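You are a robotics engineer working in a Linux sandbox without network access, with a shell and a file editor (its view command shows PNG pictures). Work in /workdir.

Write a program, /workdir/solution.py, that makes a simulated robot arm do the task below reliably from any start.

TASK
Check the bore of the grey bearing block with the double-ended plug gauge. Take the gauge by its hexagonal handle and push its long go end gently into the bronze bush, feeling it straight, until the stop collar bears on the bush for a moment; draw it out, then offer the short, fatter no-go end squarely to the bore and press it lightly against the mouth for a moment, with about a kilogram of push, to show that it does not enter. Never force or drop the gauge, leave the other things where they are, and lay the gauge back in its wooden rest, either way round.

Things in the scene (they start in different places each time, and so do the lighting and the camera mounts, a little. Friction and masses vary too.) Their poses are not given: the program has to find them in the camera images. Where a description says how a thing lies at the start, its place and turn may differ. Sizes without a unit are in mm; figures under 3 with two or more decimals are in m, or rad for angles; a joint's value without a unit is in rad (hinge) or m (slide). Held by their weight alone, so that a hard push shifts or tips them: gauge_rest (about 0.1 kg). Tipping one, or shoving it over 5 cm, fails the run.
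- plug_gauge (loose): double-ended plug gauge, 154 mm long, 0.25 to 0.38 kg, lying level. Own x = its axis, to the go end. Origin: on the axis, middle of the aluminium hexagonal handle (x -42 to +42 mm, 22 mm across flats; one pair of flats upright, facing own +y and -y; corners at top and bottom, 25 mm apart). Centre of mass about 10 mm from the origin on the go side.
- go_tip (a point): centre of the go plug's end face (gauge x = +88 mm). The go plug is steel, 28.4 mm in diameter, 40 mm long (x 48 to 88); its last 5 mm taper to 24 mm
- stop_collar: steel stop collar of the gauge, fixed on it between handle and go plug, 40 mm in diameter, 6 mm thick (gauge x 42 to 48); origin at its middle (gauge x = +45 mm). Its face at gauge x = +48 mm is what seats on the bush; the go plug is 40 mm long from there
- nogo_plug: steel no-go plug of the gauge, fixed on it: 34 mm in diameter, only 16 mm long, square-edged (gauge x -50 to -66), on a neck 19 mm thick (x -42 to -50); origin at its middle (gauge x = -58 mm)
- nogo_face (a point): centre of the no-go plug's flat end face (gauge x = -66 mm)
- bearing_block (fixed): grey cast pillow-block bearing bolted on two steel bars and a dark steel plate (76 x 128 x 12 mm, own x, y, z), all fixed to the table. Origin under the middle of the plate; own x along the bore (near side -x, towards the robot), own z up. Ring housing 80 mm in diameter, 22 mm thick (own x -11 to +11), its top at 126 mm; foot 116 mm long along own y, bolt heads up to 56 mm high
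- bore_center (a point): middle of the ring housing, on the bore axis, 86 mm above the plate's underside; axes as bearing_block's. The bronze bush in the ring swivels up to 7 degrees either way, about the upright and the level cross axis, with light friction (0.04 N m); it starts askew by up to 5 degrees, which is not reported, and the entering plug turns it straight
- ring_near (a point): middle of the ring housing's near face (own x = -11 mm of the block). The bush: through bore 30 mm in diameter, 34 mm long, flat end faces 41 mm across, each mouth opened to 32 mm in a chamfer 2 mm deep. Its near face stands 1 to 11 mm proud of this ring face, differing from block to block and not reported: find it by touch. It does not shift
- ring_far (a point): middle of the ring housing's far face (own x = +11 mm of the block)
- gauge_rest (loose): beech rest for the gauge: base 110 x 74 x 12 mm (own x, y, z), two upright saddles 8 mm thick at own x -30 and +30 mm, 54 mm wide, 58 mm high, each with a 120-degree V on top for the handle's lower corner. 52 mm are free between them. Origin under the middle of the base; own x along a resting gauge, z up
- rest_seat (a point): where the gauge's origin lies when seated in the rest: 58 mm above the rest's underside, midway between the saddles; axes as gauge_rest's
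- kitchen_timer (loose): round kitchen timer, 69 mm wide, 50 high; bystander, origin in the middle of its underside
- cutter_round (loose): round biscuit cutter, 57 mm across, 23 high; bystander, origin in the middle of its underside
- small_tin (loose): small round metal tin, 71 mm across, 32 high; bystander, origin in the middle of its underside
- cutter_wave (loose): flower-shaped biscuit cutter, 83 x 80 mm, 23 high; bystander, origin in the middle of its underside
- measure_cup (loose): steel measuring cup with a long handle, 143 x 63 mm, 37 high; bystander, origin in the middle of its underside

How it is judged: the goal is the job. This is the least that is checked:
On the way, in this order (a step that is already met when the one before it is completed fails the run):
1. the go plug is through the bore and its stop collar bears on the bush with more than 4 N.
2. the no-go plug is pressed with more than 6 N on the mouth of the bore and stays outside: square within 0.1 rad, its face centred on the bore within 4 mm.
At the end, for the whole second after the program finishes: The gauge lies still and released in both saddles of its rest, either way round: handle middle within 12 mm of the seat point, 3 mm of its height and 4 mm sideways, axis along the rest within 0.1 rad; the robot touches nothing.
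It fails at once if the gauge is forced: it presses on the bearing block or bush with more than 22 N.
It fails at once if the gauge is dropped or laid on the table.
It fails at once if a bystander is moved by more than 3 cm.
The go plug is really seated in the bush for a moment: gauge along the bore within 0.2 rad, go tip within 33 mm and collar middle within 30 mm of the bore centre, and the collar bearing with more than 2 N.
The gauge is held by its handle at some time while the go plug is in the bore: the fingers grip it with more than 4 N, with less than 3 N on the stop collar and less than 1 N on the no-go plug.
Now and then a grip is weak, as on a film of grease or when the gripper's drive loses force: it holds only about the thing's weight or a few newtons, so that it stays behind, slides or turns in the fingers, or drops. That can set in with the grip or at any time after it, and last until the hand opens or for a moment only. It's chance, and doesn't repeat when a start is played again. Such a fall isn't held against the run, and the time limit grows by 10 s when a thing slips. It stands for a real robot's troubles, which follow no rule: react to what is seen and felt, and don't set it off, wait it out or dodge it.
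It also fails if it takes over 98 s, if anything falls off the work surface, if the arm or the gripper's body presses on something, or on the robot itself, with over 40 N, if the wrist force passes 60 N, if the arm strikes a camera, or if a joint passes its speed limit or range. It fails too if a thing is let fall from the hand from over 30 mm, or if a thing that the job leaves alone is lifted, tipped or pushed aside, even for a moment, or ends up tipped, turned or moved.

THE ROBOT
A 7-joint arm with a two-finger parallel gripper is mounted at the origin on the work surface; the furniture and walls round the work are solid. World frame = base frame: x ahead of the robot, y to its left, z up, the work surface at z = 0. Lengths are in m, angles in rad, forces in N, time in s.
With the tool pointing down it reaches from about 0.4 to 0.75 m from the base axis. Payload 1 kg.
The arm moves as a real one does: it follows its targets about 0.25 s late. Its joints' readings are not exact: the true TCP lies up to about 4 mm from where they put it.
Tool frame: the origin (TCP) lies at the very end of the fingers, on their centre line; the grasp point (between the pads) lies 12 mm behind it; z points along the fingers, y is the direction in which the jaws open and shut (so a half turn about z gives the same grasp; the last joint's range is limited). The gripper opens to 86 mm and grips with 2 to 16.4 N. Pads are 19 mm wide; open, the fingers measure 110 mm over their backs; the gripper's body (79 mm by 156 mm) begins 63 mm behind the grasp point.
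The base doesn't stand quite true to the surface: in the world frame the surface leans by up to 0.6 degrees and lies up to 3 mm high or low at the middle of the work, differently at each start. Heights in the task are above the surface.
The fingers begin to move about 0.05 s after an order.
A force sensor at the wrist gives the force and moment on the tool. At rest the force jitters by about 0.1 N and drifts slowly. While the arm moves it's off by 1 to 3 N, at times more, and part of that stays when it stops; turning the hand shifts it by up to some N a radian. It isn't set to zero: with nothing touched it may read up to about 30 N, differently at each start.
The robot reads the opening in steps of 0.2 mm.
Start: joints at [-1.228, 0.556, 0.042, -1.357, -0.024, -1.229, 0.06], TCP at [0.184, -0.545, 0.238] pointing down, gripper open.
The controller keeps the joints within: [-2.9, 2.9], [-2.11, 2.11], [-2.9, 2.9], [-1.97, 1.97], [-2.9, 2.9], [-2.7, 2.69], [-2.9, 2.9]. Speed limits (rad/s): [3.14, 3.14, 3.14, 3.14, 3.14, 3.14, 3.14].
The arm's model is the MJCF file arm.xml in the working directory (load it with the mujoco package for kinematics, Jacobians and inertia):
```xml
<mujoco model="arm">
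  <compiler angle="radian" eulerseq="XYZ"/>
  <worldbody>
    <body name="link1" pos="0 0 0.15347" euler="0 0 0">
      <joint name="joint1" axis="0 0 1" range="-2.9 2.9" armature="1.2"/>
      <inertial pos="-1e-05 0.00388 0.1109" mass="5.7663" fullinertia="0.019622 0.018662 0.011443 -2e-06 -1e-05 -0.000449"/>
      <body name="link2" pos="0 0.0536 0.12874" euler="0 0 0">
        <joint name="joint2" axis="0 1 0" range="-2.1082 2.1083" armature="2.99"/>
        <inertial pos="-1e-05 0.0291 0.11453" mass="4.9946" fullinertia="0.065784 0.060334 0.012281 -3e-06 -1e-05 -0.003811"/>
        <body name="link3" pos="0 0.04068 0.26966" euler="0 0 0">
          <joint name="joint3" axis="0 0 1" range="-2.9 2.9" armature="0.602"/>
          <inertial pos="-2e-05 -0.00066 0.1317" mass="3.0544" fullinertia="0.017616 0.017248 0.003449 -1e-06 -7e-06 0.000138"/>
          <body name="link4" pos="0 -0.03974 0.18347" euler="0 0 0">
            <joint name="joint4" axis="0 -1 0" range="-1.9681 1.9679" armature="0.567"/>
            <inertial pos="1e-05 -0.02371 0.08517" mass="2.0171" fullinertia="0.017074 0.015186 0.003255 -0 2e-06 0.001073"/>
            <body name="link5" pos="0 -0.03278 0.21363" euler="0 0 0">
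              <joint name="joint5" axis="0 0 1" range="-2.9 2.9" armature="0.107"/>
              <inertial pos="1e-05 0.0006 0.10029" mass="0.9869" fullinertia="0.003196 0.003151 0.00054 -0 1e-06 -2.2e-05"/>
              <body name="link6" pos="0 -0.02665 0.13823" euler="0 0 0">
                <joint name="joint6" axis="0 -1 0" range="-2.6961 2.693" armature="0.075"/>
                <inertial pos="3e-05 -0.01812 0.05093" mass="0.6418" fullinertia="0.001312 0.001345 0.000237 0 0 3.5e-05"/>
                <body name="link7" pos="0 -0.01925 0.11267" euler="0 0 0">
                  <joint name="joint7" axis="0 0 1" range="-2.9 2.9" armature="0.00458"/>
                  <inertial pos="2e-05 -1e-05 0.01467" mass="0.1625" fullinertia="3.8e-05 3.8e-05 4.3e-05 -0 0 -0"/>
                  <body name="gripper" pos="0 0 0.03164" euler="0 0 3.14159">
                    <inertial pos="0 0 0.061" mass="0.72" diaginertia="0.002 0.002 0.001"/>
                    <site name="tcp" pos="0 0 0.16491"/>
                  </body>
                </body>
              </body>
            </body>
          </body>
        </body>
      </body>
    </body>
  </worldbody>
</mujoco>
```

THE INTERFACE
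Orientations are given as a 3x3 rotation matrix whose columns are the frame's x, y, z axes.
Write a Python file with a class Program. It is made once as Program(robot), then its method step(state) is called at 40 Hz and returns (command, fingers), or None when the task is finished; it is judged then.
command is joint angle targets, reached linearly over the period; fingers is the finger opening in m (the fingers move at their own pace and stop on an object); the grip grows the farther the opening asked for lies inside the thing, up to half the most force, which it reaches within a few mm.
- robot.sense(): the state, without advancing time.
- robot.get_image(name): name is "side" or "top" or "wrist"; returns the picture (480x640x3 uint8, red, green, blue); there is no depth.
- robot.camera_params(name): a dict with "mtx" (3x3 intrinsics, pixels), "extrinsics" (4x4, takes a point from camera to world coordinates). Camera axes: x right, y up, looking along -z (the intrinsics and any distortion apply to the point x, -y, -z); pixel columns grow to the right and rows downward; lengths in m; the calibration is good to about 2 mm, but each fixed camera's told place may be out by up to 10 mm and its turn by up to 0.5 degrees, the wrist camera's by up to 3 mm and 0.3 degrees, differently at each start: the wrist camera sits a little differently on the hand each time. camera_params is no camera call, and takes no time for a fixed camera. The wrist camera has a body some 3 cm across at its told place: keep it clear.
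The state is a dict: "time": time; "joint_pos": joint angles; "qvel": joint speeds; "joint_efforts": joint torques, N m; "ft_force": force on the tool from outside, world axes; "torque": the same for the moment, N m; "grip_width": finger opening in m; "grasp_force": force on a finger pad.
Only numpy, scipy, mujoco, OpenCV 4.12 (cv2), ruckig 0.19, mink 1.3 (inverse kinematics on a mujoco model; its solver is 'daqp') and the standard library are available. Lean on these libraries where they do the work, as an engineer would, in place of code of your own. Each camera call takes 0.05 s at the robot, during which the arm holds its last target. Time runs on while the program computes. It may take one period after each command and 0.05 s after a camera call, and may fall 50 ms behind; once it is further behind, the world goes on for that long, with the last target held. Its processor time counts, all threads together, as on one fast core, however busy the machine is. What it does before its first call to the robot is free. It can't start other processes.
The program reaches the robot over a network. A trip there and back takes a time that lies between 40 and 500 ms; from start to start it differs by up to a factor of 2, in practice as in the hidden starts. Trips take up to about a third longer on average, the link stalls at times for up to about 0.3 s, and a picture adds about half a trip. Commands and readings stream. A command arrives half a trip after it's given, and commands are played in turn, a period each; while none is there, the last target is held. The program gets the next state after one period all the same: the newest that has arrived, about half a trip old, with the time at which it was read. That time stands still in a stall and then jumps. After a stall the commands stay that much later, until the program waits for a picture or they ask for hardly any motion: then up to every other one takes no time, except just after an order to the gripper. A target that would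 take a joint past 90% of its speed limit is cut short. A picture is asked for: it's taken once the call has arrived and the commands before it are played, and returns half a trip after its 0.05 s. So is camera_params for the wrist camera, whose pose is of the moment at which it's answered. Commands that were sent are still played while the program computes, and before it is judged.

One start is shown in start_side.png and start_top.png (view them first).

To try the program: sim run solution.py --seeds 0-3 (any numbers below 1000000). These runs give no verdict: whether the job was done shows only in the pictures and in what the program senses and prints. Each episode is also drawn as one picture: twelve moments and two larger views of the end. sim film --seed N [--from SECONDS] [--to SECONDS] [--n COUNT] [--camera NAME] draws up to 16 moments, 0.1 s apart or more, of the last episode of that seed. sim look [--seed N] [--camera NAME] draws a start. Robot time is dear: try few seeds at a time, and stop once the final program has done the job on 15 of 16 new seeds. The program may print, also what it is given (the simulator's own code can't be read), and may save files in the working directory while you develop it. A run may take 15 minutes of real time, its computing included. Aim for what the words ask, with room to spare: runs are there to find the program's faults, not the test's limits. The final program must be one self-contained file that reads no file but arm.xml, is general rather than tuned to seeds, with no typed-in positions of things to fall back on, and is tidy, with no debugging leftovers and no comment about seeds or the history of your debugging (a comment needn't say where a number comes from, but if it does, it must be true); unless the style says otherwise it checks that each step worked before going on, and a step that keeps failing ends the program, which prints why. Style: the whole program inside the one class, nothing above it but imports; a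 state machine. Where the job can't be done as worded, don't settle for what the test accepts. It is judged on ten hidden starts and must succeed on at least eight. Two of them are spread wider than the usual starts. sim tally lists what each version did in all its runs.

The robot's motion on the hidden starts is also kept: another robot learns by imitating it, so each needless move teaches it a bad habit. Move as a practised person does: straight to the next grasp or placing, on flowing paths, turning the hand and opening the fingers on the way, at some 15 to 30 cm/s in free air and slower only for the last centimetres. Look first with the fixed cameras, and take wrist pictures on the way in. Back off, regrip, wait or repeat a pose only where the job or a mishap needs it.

View /workdir/start_side.png

View /workdir/start_top.png

```bash
cd /workdir; ls -la; sim --help; sim run --help; sim look --help; sim film --help; nproc; python -V
```

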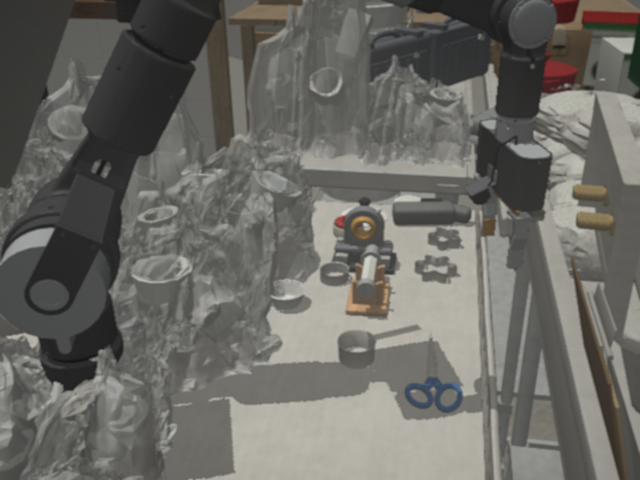

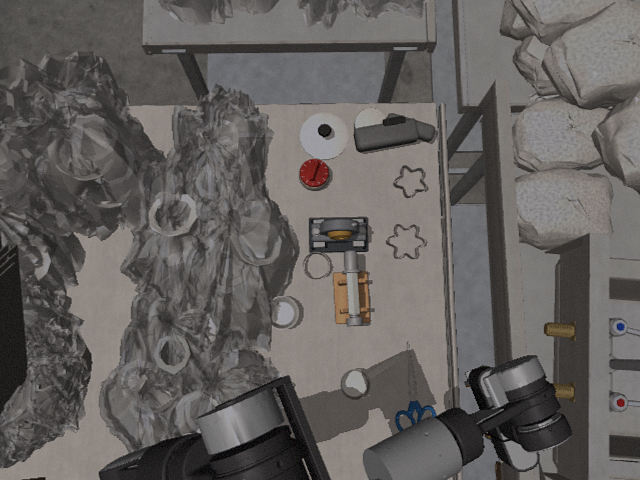

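```text
total 896
drwxr-xr-x  3 agent agent   4096 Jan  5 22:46 .
drwxr-xr-x 23 root  root    4096 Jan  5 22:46 ..
-rw-r--r--  1 agent agent   2420 Jan  1  1970 arm.xml
drwxr-xr-x  2 agent agent   4096 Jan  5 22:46 pics
-rw-r--r--  1 agent agent 361115 Jan  1  1970 start_side.png
-rw-r--r--  1 agent agent 535829 Jan  1  1970 start_top.png
usage: sim [-h] {run,look,film,tally} ...

positional arguments:
  {run,look,film,tally}

options:
  -h, --help            show this help message and exit
usage: sim run [-h] [--seeds SEEDS] [--film] program

positional arguments:
  program

options:
  -h, --help     show this help message and exit
  --seeds SEEDS
  --film
usage: sim look [-h] [--seed SEED] [--camera CAMERA]

options:
  -h, --help       show this help message and exit
  --seed SEED
  --camera CAMERA
usage: sim film [-h] [--seed SEED] [--from START] [--to STOP] [--n N]
                [--camera CAMERA]

options:
  -h, --help       show this help message and exit
  --seed SEED
  --from START
  --to STOP
  --n N
  --camera CAMERA
4
Python 3.13.15
```

```bash
cd /workdir; sim tally; for s in 0 1 2 3 4 5; do for c in top side; do sim look --seed $s --camera $c; done; done; sim look --seed 0 --camera wrist; ls pics
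```

```text
no runs yet
picture: /workdir/pics/look_1.png
picture: /workdir/pics/look_2.png
picture: /workdir/pics/look_3.png
picture: /workdir/pics/look_4.png
picture: /workdir/pics/look_5.png
picture: /workdir/pics/look_6.png
picture: /workdir/pics/look_7.png
picture: /workdir/pics/look_8.png
picture: /workdir/pics/look_9.png
picture: /workdir/pics/look_10.png
picture: /workdir/pics/look_11.png
picture: /workdir/pics/look_12.png
picture: /workdir/pics/look_13.png
look_1.png
look_10.png
look_11.png
look_12.png
look_13.png
look_2.png
look_3.png
look_4.png
look_5.png
look_6.png
look_7.png
look_8.png
look_9.png
```

```bash
cd /workdir; python -c "
import cv2,numpy as np
I=[cv2.imread(f'pics/look_{i}.png') for i in range(1,14)]
print([i.shape for i in I])
T=I[0:12:2];S=I[1:12:2]
cv2.imwrite('t.png',np.vstack([np.hstack(T[:3]),np.hstack(T[3:])]))
cv2.imwrite('s.png',np.vstack([np.hstack(S[:3]),np.hstack(S[3:])]))
"
```

View /workdir/t.png

View /workdir/s.png

View /workdir/pics/look_13.png

```text
[(480, 640, 3), (480, 640, 3), (480, 640, 3), (480, 640, 3), (480, 640, 3), (480, 640, 3), (480, 640, 3), (480, 640, 3), (480, 640, 3), (480, 640, 3), (480, 640, 3), (480, 640, 3), (480, 640, 3)]
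```

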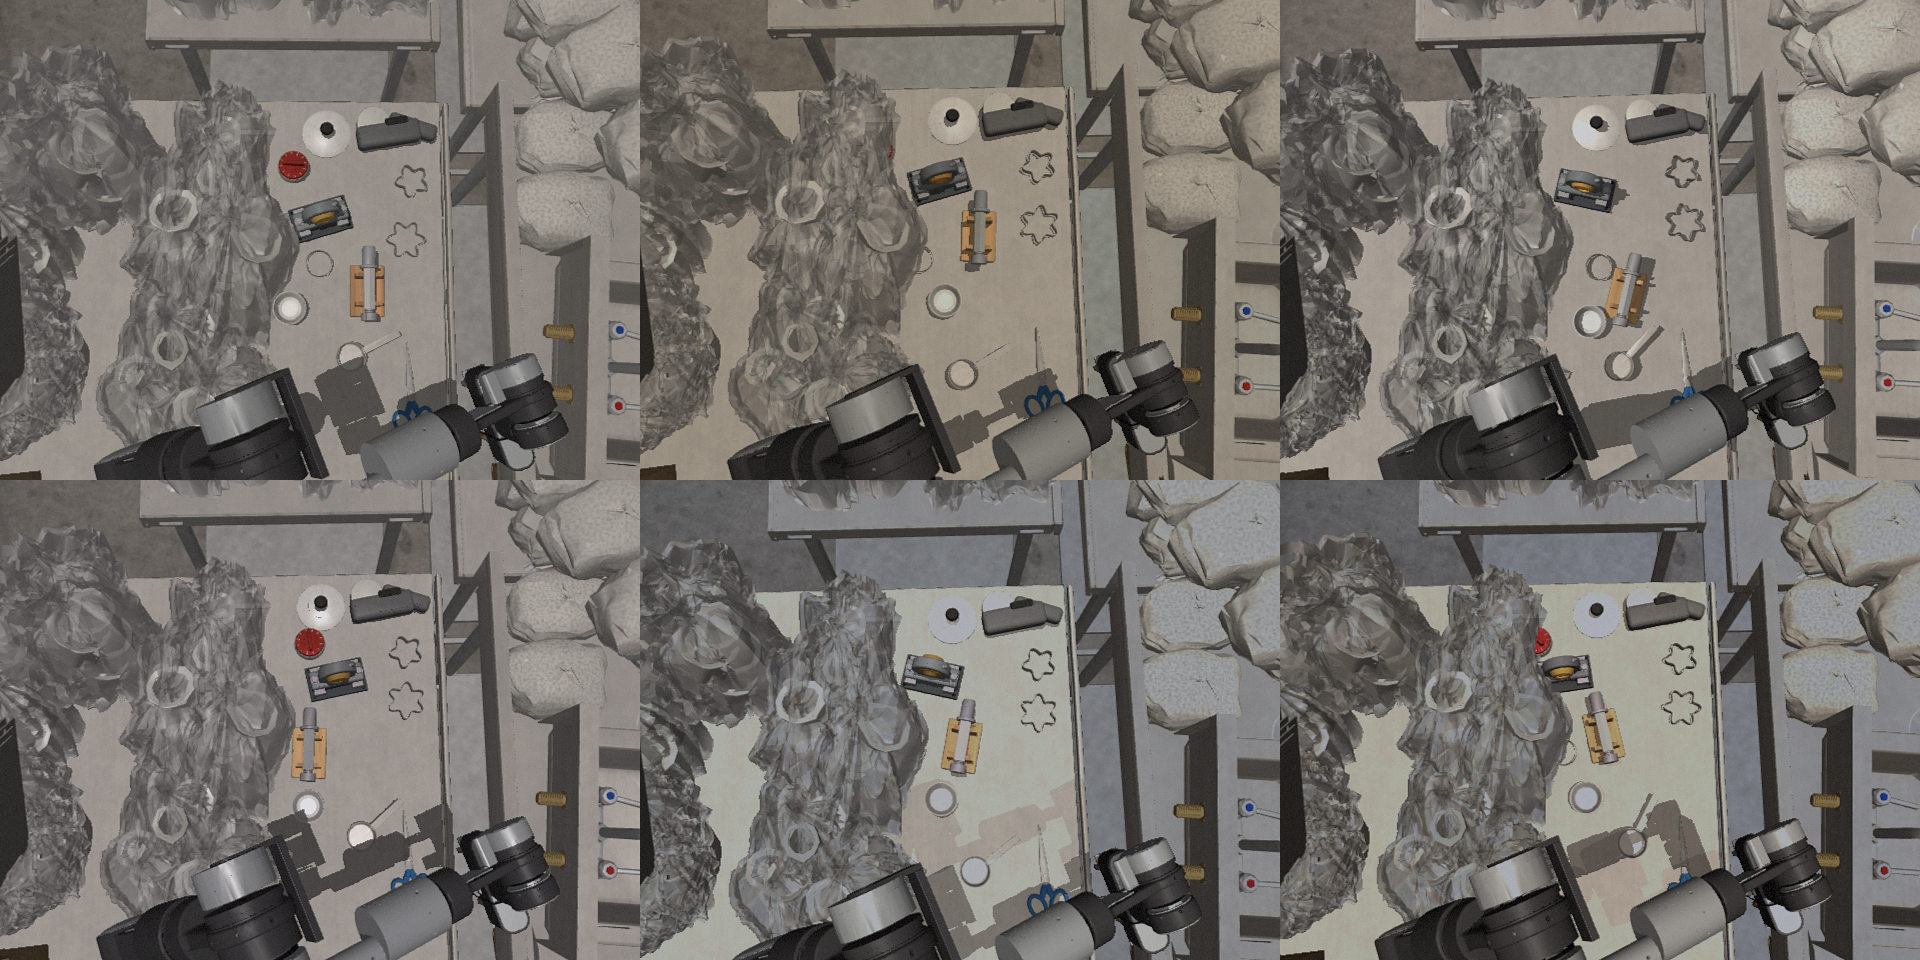

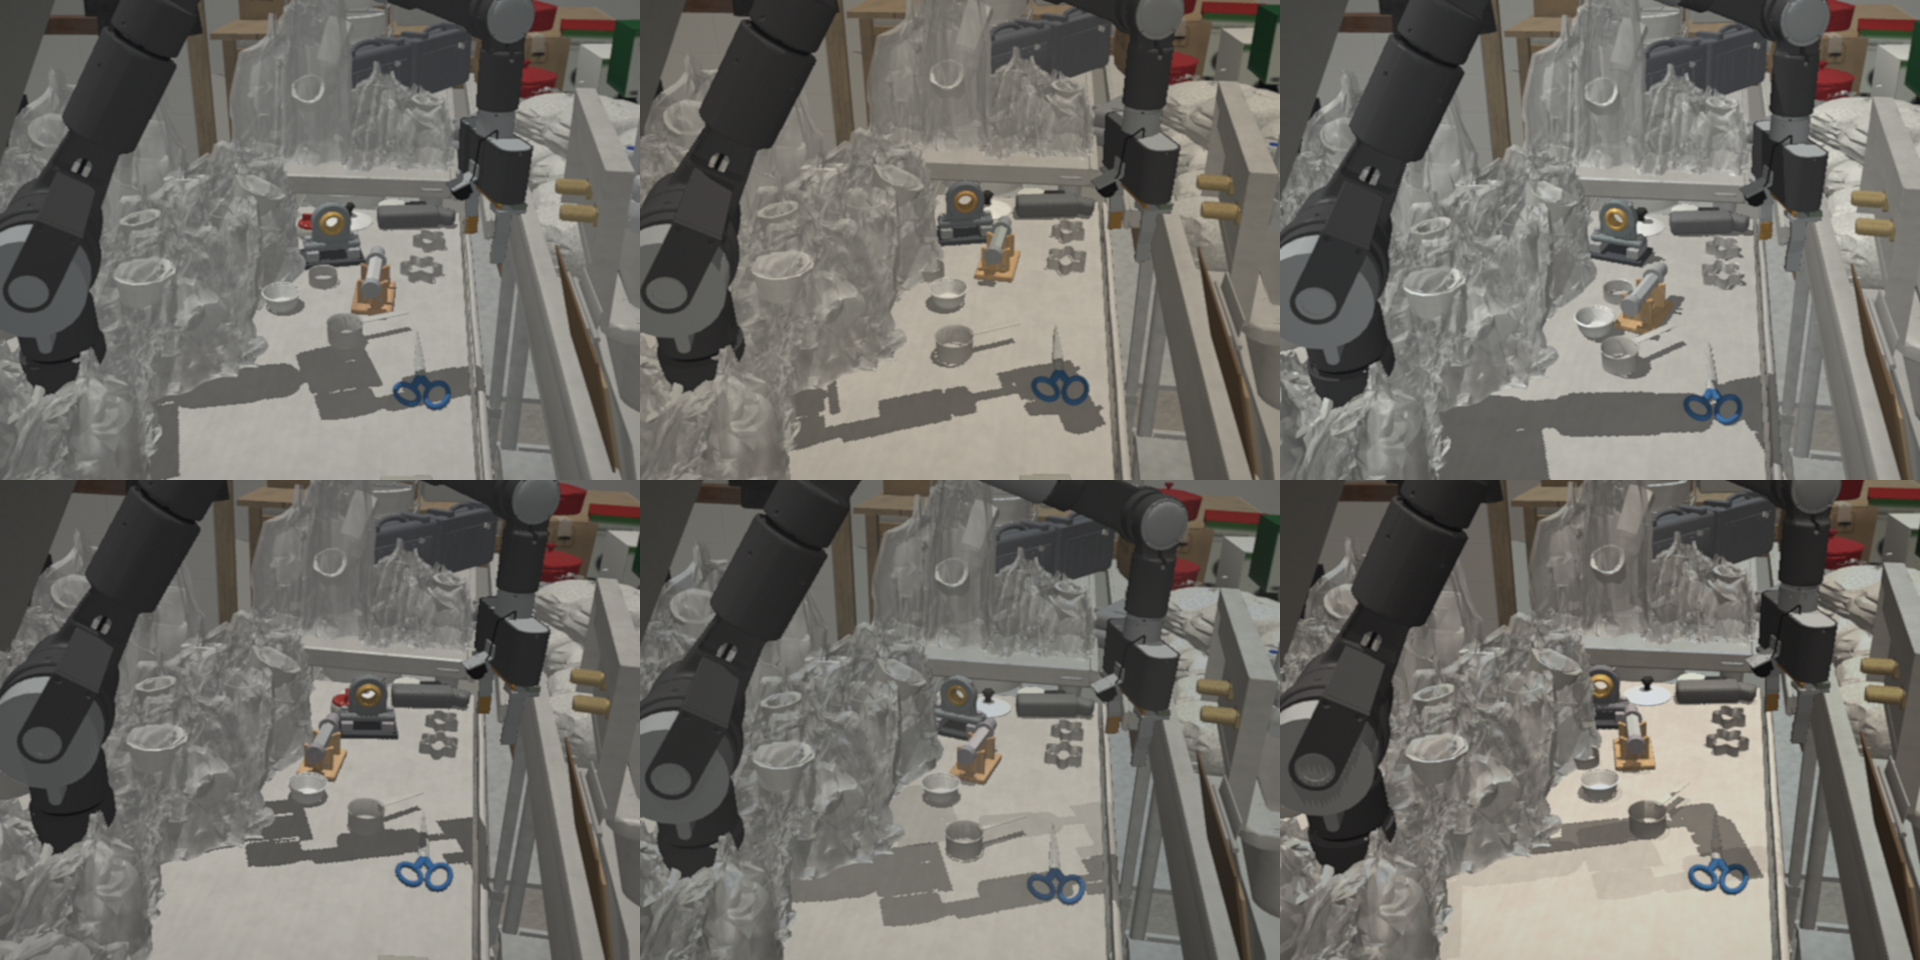

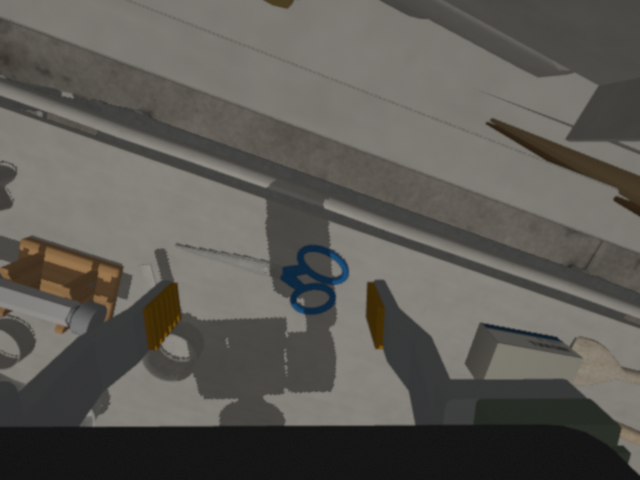

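```bash
cd /workdir; mkdir -p d; cat > p0.py <<'E'
import numpy as np, mujoco, pickle, time, glob
class Program:
    def __init__(s, robot):
        s.r=robot; s.n=0
    def step(s, st):
        if s.n==0:
            D={'st':st}
            for c in ('top','side','wrist'):
                D[c]=s.r.get_image(c); print(c,s.r.sense()['time']); D[c+'_p']=s.r.camera_params(c); print(s.r.sense()['time'])
            pickle.dump(D,open('d/start_%d.pkl'%len(glob.glob('d/start_*')),'wb'))
            np.set_printoptions(precision=4,suppress=True)
            m=mujoco.MjModel.from_xml_path('arm.xml'); d=mujoco.MjData(m); d.qpos[:]=st['joint_pos']; mujoco.mj_forward(m,d)
            T=np.eye(4);T[:3,:3]=d.site_xmat[0].reshape(3,3);T[:3,3]=d.site_xpos[0]
            print(st,T)
            for c in ('top','side','wrist'): print(D[c+'_p'])
            print(np.linalg.inv(T)@D['wrist_p']['extrinsics'])
        s.n+=1
        if s.n>3: return None
        return st['joint_pos'],0.086
E
sim run p0.py --seeds 0; ls d
```

```text
seed 0: ran (1.89 s)
  peaks (forces smoothed over 0.04 s; joint_speed as a share of its limit): {'wrist_N': 1.5, 'joint_speed': 0.01}
  printed:
    top 0.1167
    0.1167
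    side 0.2583
    0.2583
    wrist 0.4
    0.45
    {'time': 0.0, 'joint_pos': array([-1.2284,  0.5669,  0.0439, -1.3663, -0.0212, -1.2294,  0.0603]), 'qvel': array([-0.0061,  0.0097, -0.0016, -0.0077,  0.0033,  0.0052,  0.0006]), 'joint_efforts': array([ -0.1708, -29.7744,  -1.7334,   8.9447,  -0.6255,  -0.0983,
             0.0058]), 'ft_force': array([  5.7631,  10.9507, -18.3344]), 'torque': array([ 0.3482, -0.0222,  0.0944]), 'grasp_force': 0.0, 'grip_width': 0.08554} [[ 0.3209 -0.9471 -0.0043  0.1839]
     [-0.9469 -0.3209  0.0204 -0.54  ]
     [-0.0208 -0.0024 -0.9998  0.2288]
     [ 0.      0.      0.      1.    ]]
    {'mtx': array([[639.4834,   0.    , 313.1951],
           [  0.    , 639.4834, 241.6691],
           [  0.    ,   0.    ,   1.    ]]), 'extrinsics': array([[-0.0002,  0.9867, -0.1626,  0.2952],
           [-1.    , -0.0008, -0.0036, -0.2602],
           [-0.0037,  0.1626,  0.9867,  1.3806],
           [ 0.    ,  0.    ,  0.    ,  1.    ]])}
    {'mtx': array([[691.3293,   0.    , 334.2244],
           [  0.    , 691.3293, 237.545 ],
           [  0.    ,   0.    ,   1.    ]]), 'extrinsics': array([[ 0.1365,  0.4326, -0.8912, -0.6921],
           [-0.9903,  0.035 , -0.1347, -0.4625],
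           [-0.027 ,  0.9009,  0.4332,  0.6479],
           [ 0.    ,  0.    ,  0.    ,  1.    ]])}
    {'mtx': array([[338.9575,   0.    , 316.7988],
           [  0.    , 338.9575, 234.7733],
           [  0.    ,   0.    ,   1.    ]]), 'extrinsics': array([[-0.9475,  0.3086,  0.084 ,  0.1864],
           [-0.3198, -0.9122, -0.256 , -0.6114],
           [-0.0024, -0.2694,  0.963 ,  0.3743],
           [ 0.    ,  0.    ,  0.    ,  1.    ]])}
    [[-0.0012  0.9684  0.2494  0.0654]
     [ 1.      0.0012  0.0002  0.0202]
     [-0.0001  0.2494 -0.9684 -0.1469]
     [ 0.      0.      0.      1.    ]]
seed 0 drawn, picture: /workdir/pics/film_1_0.png
1 run
start_0.pkl
```

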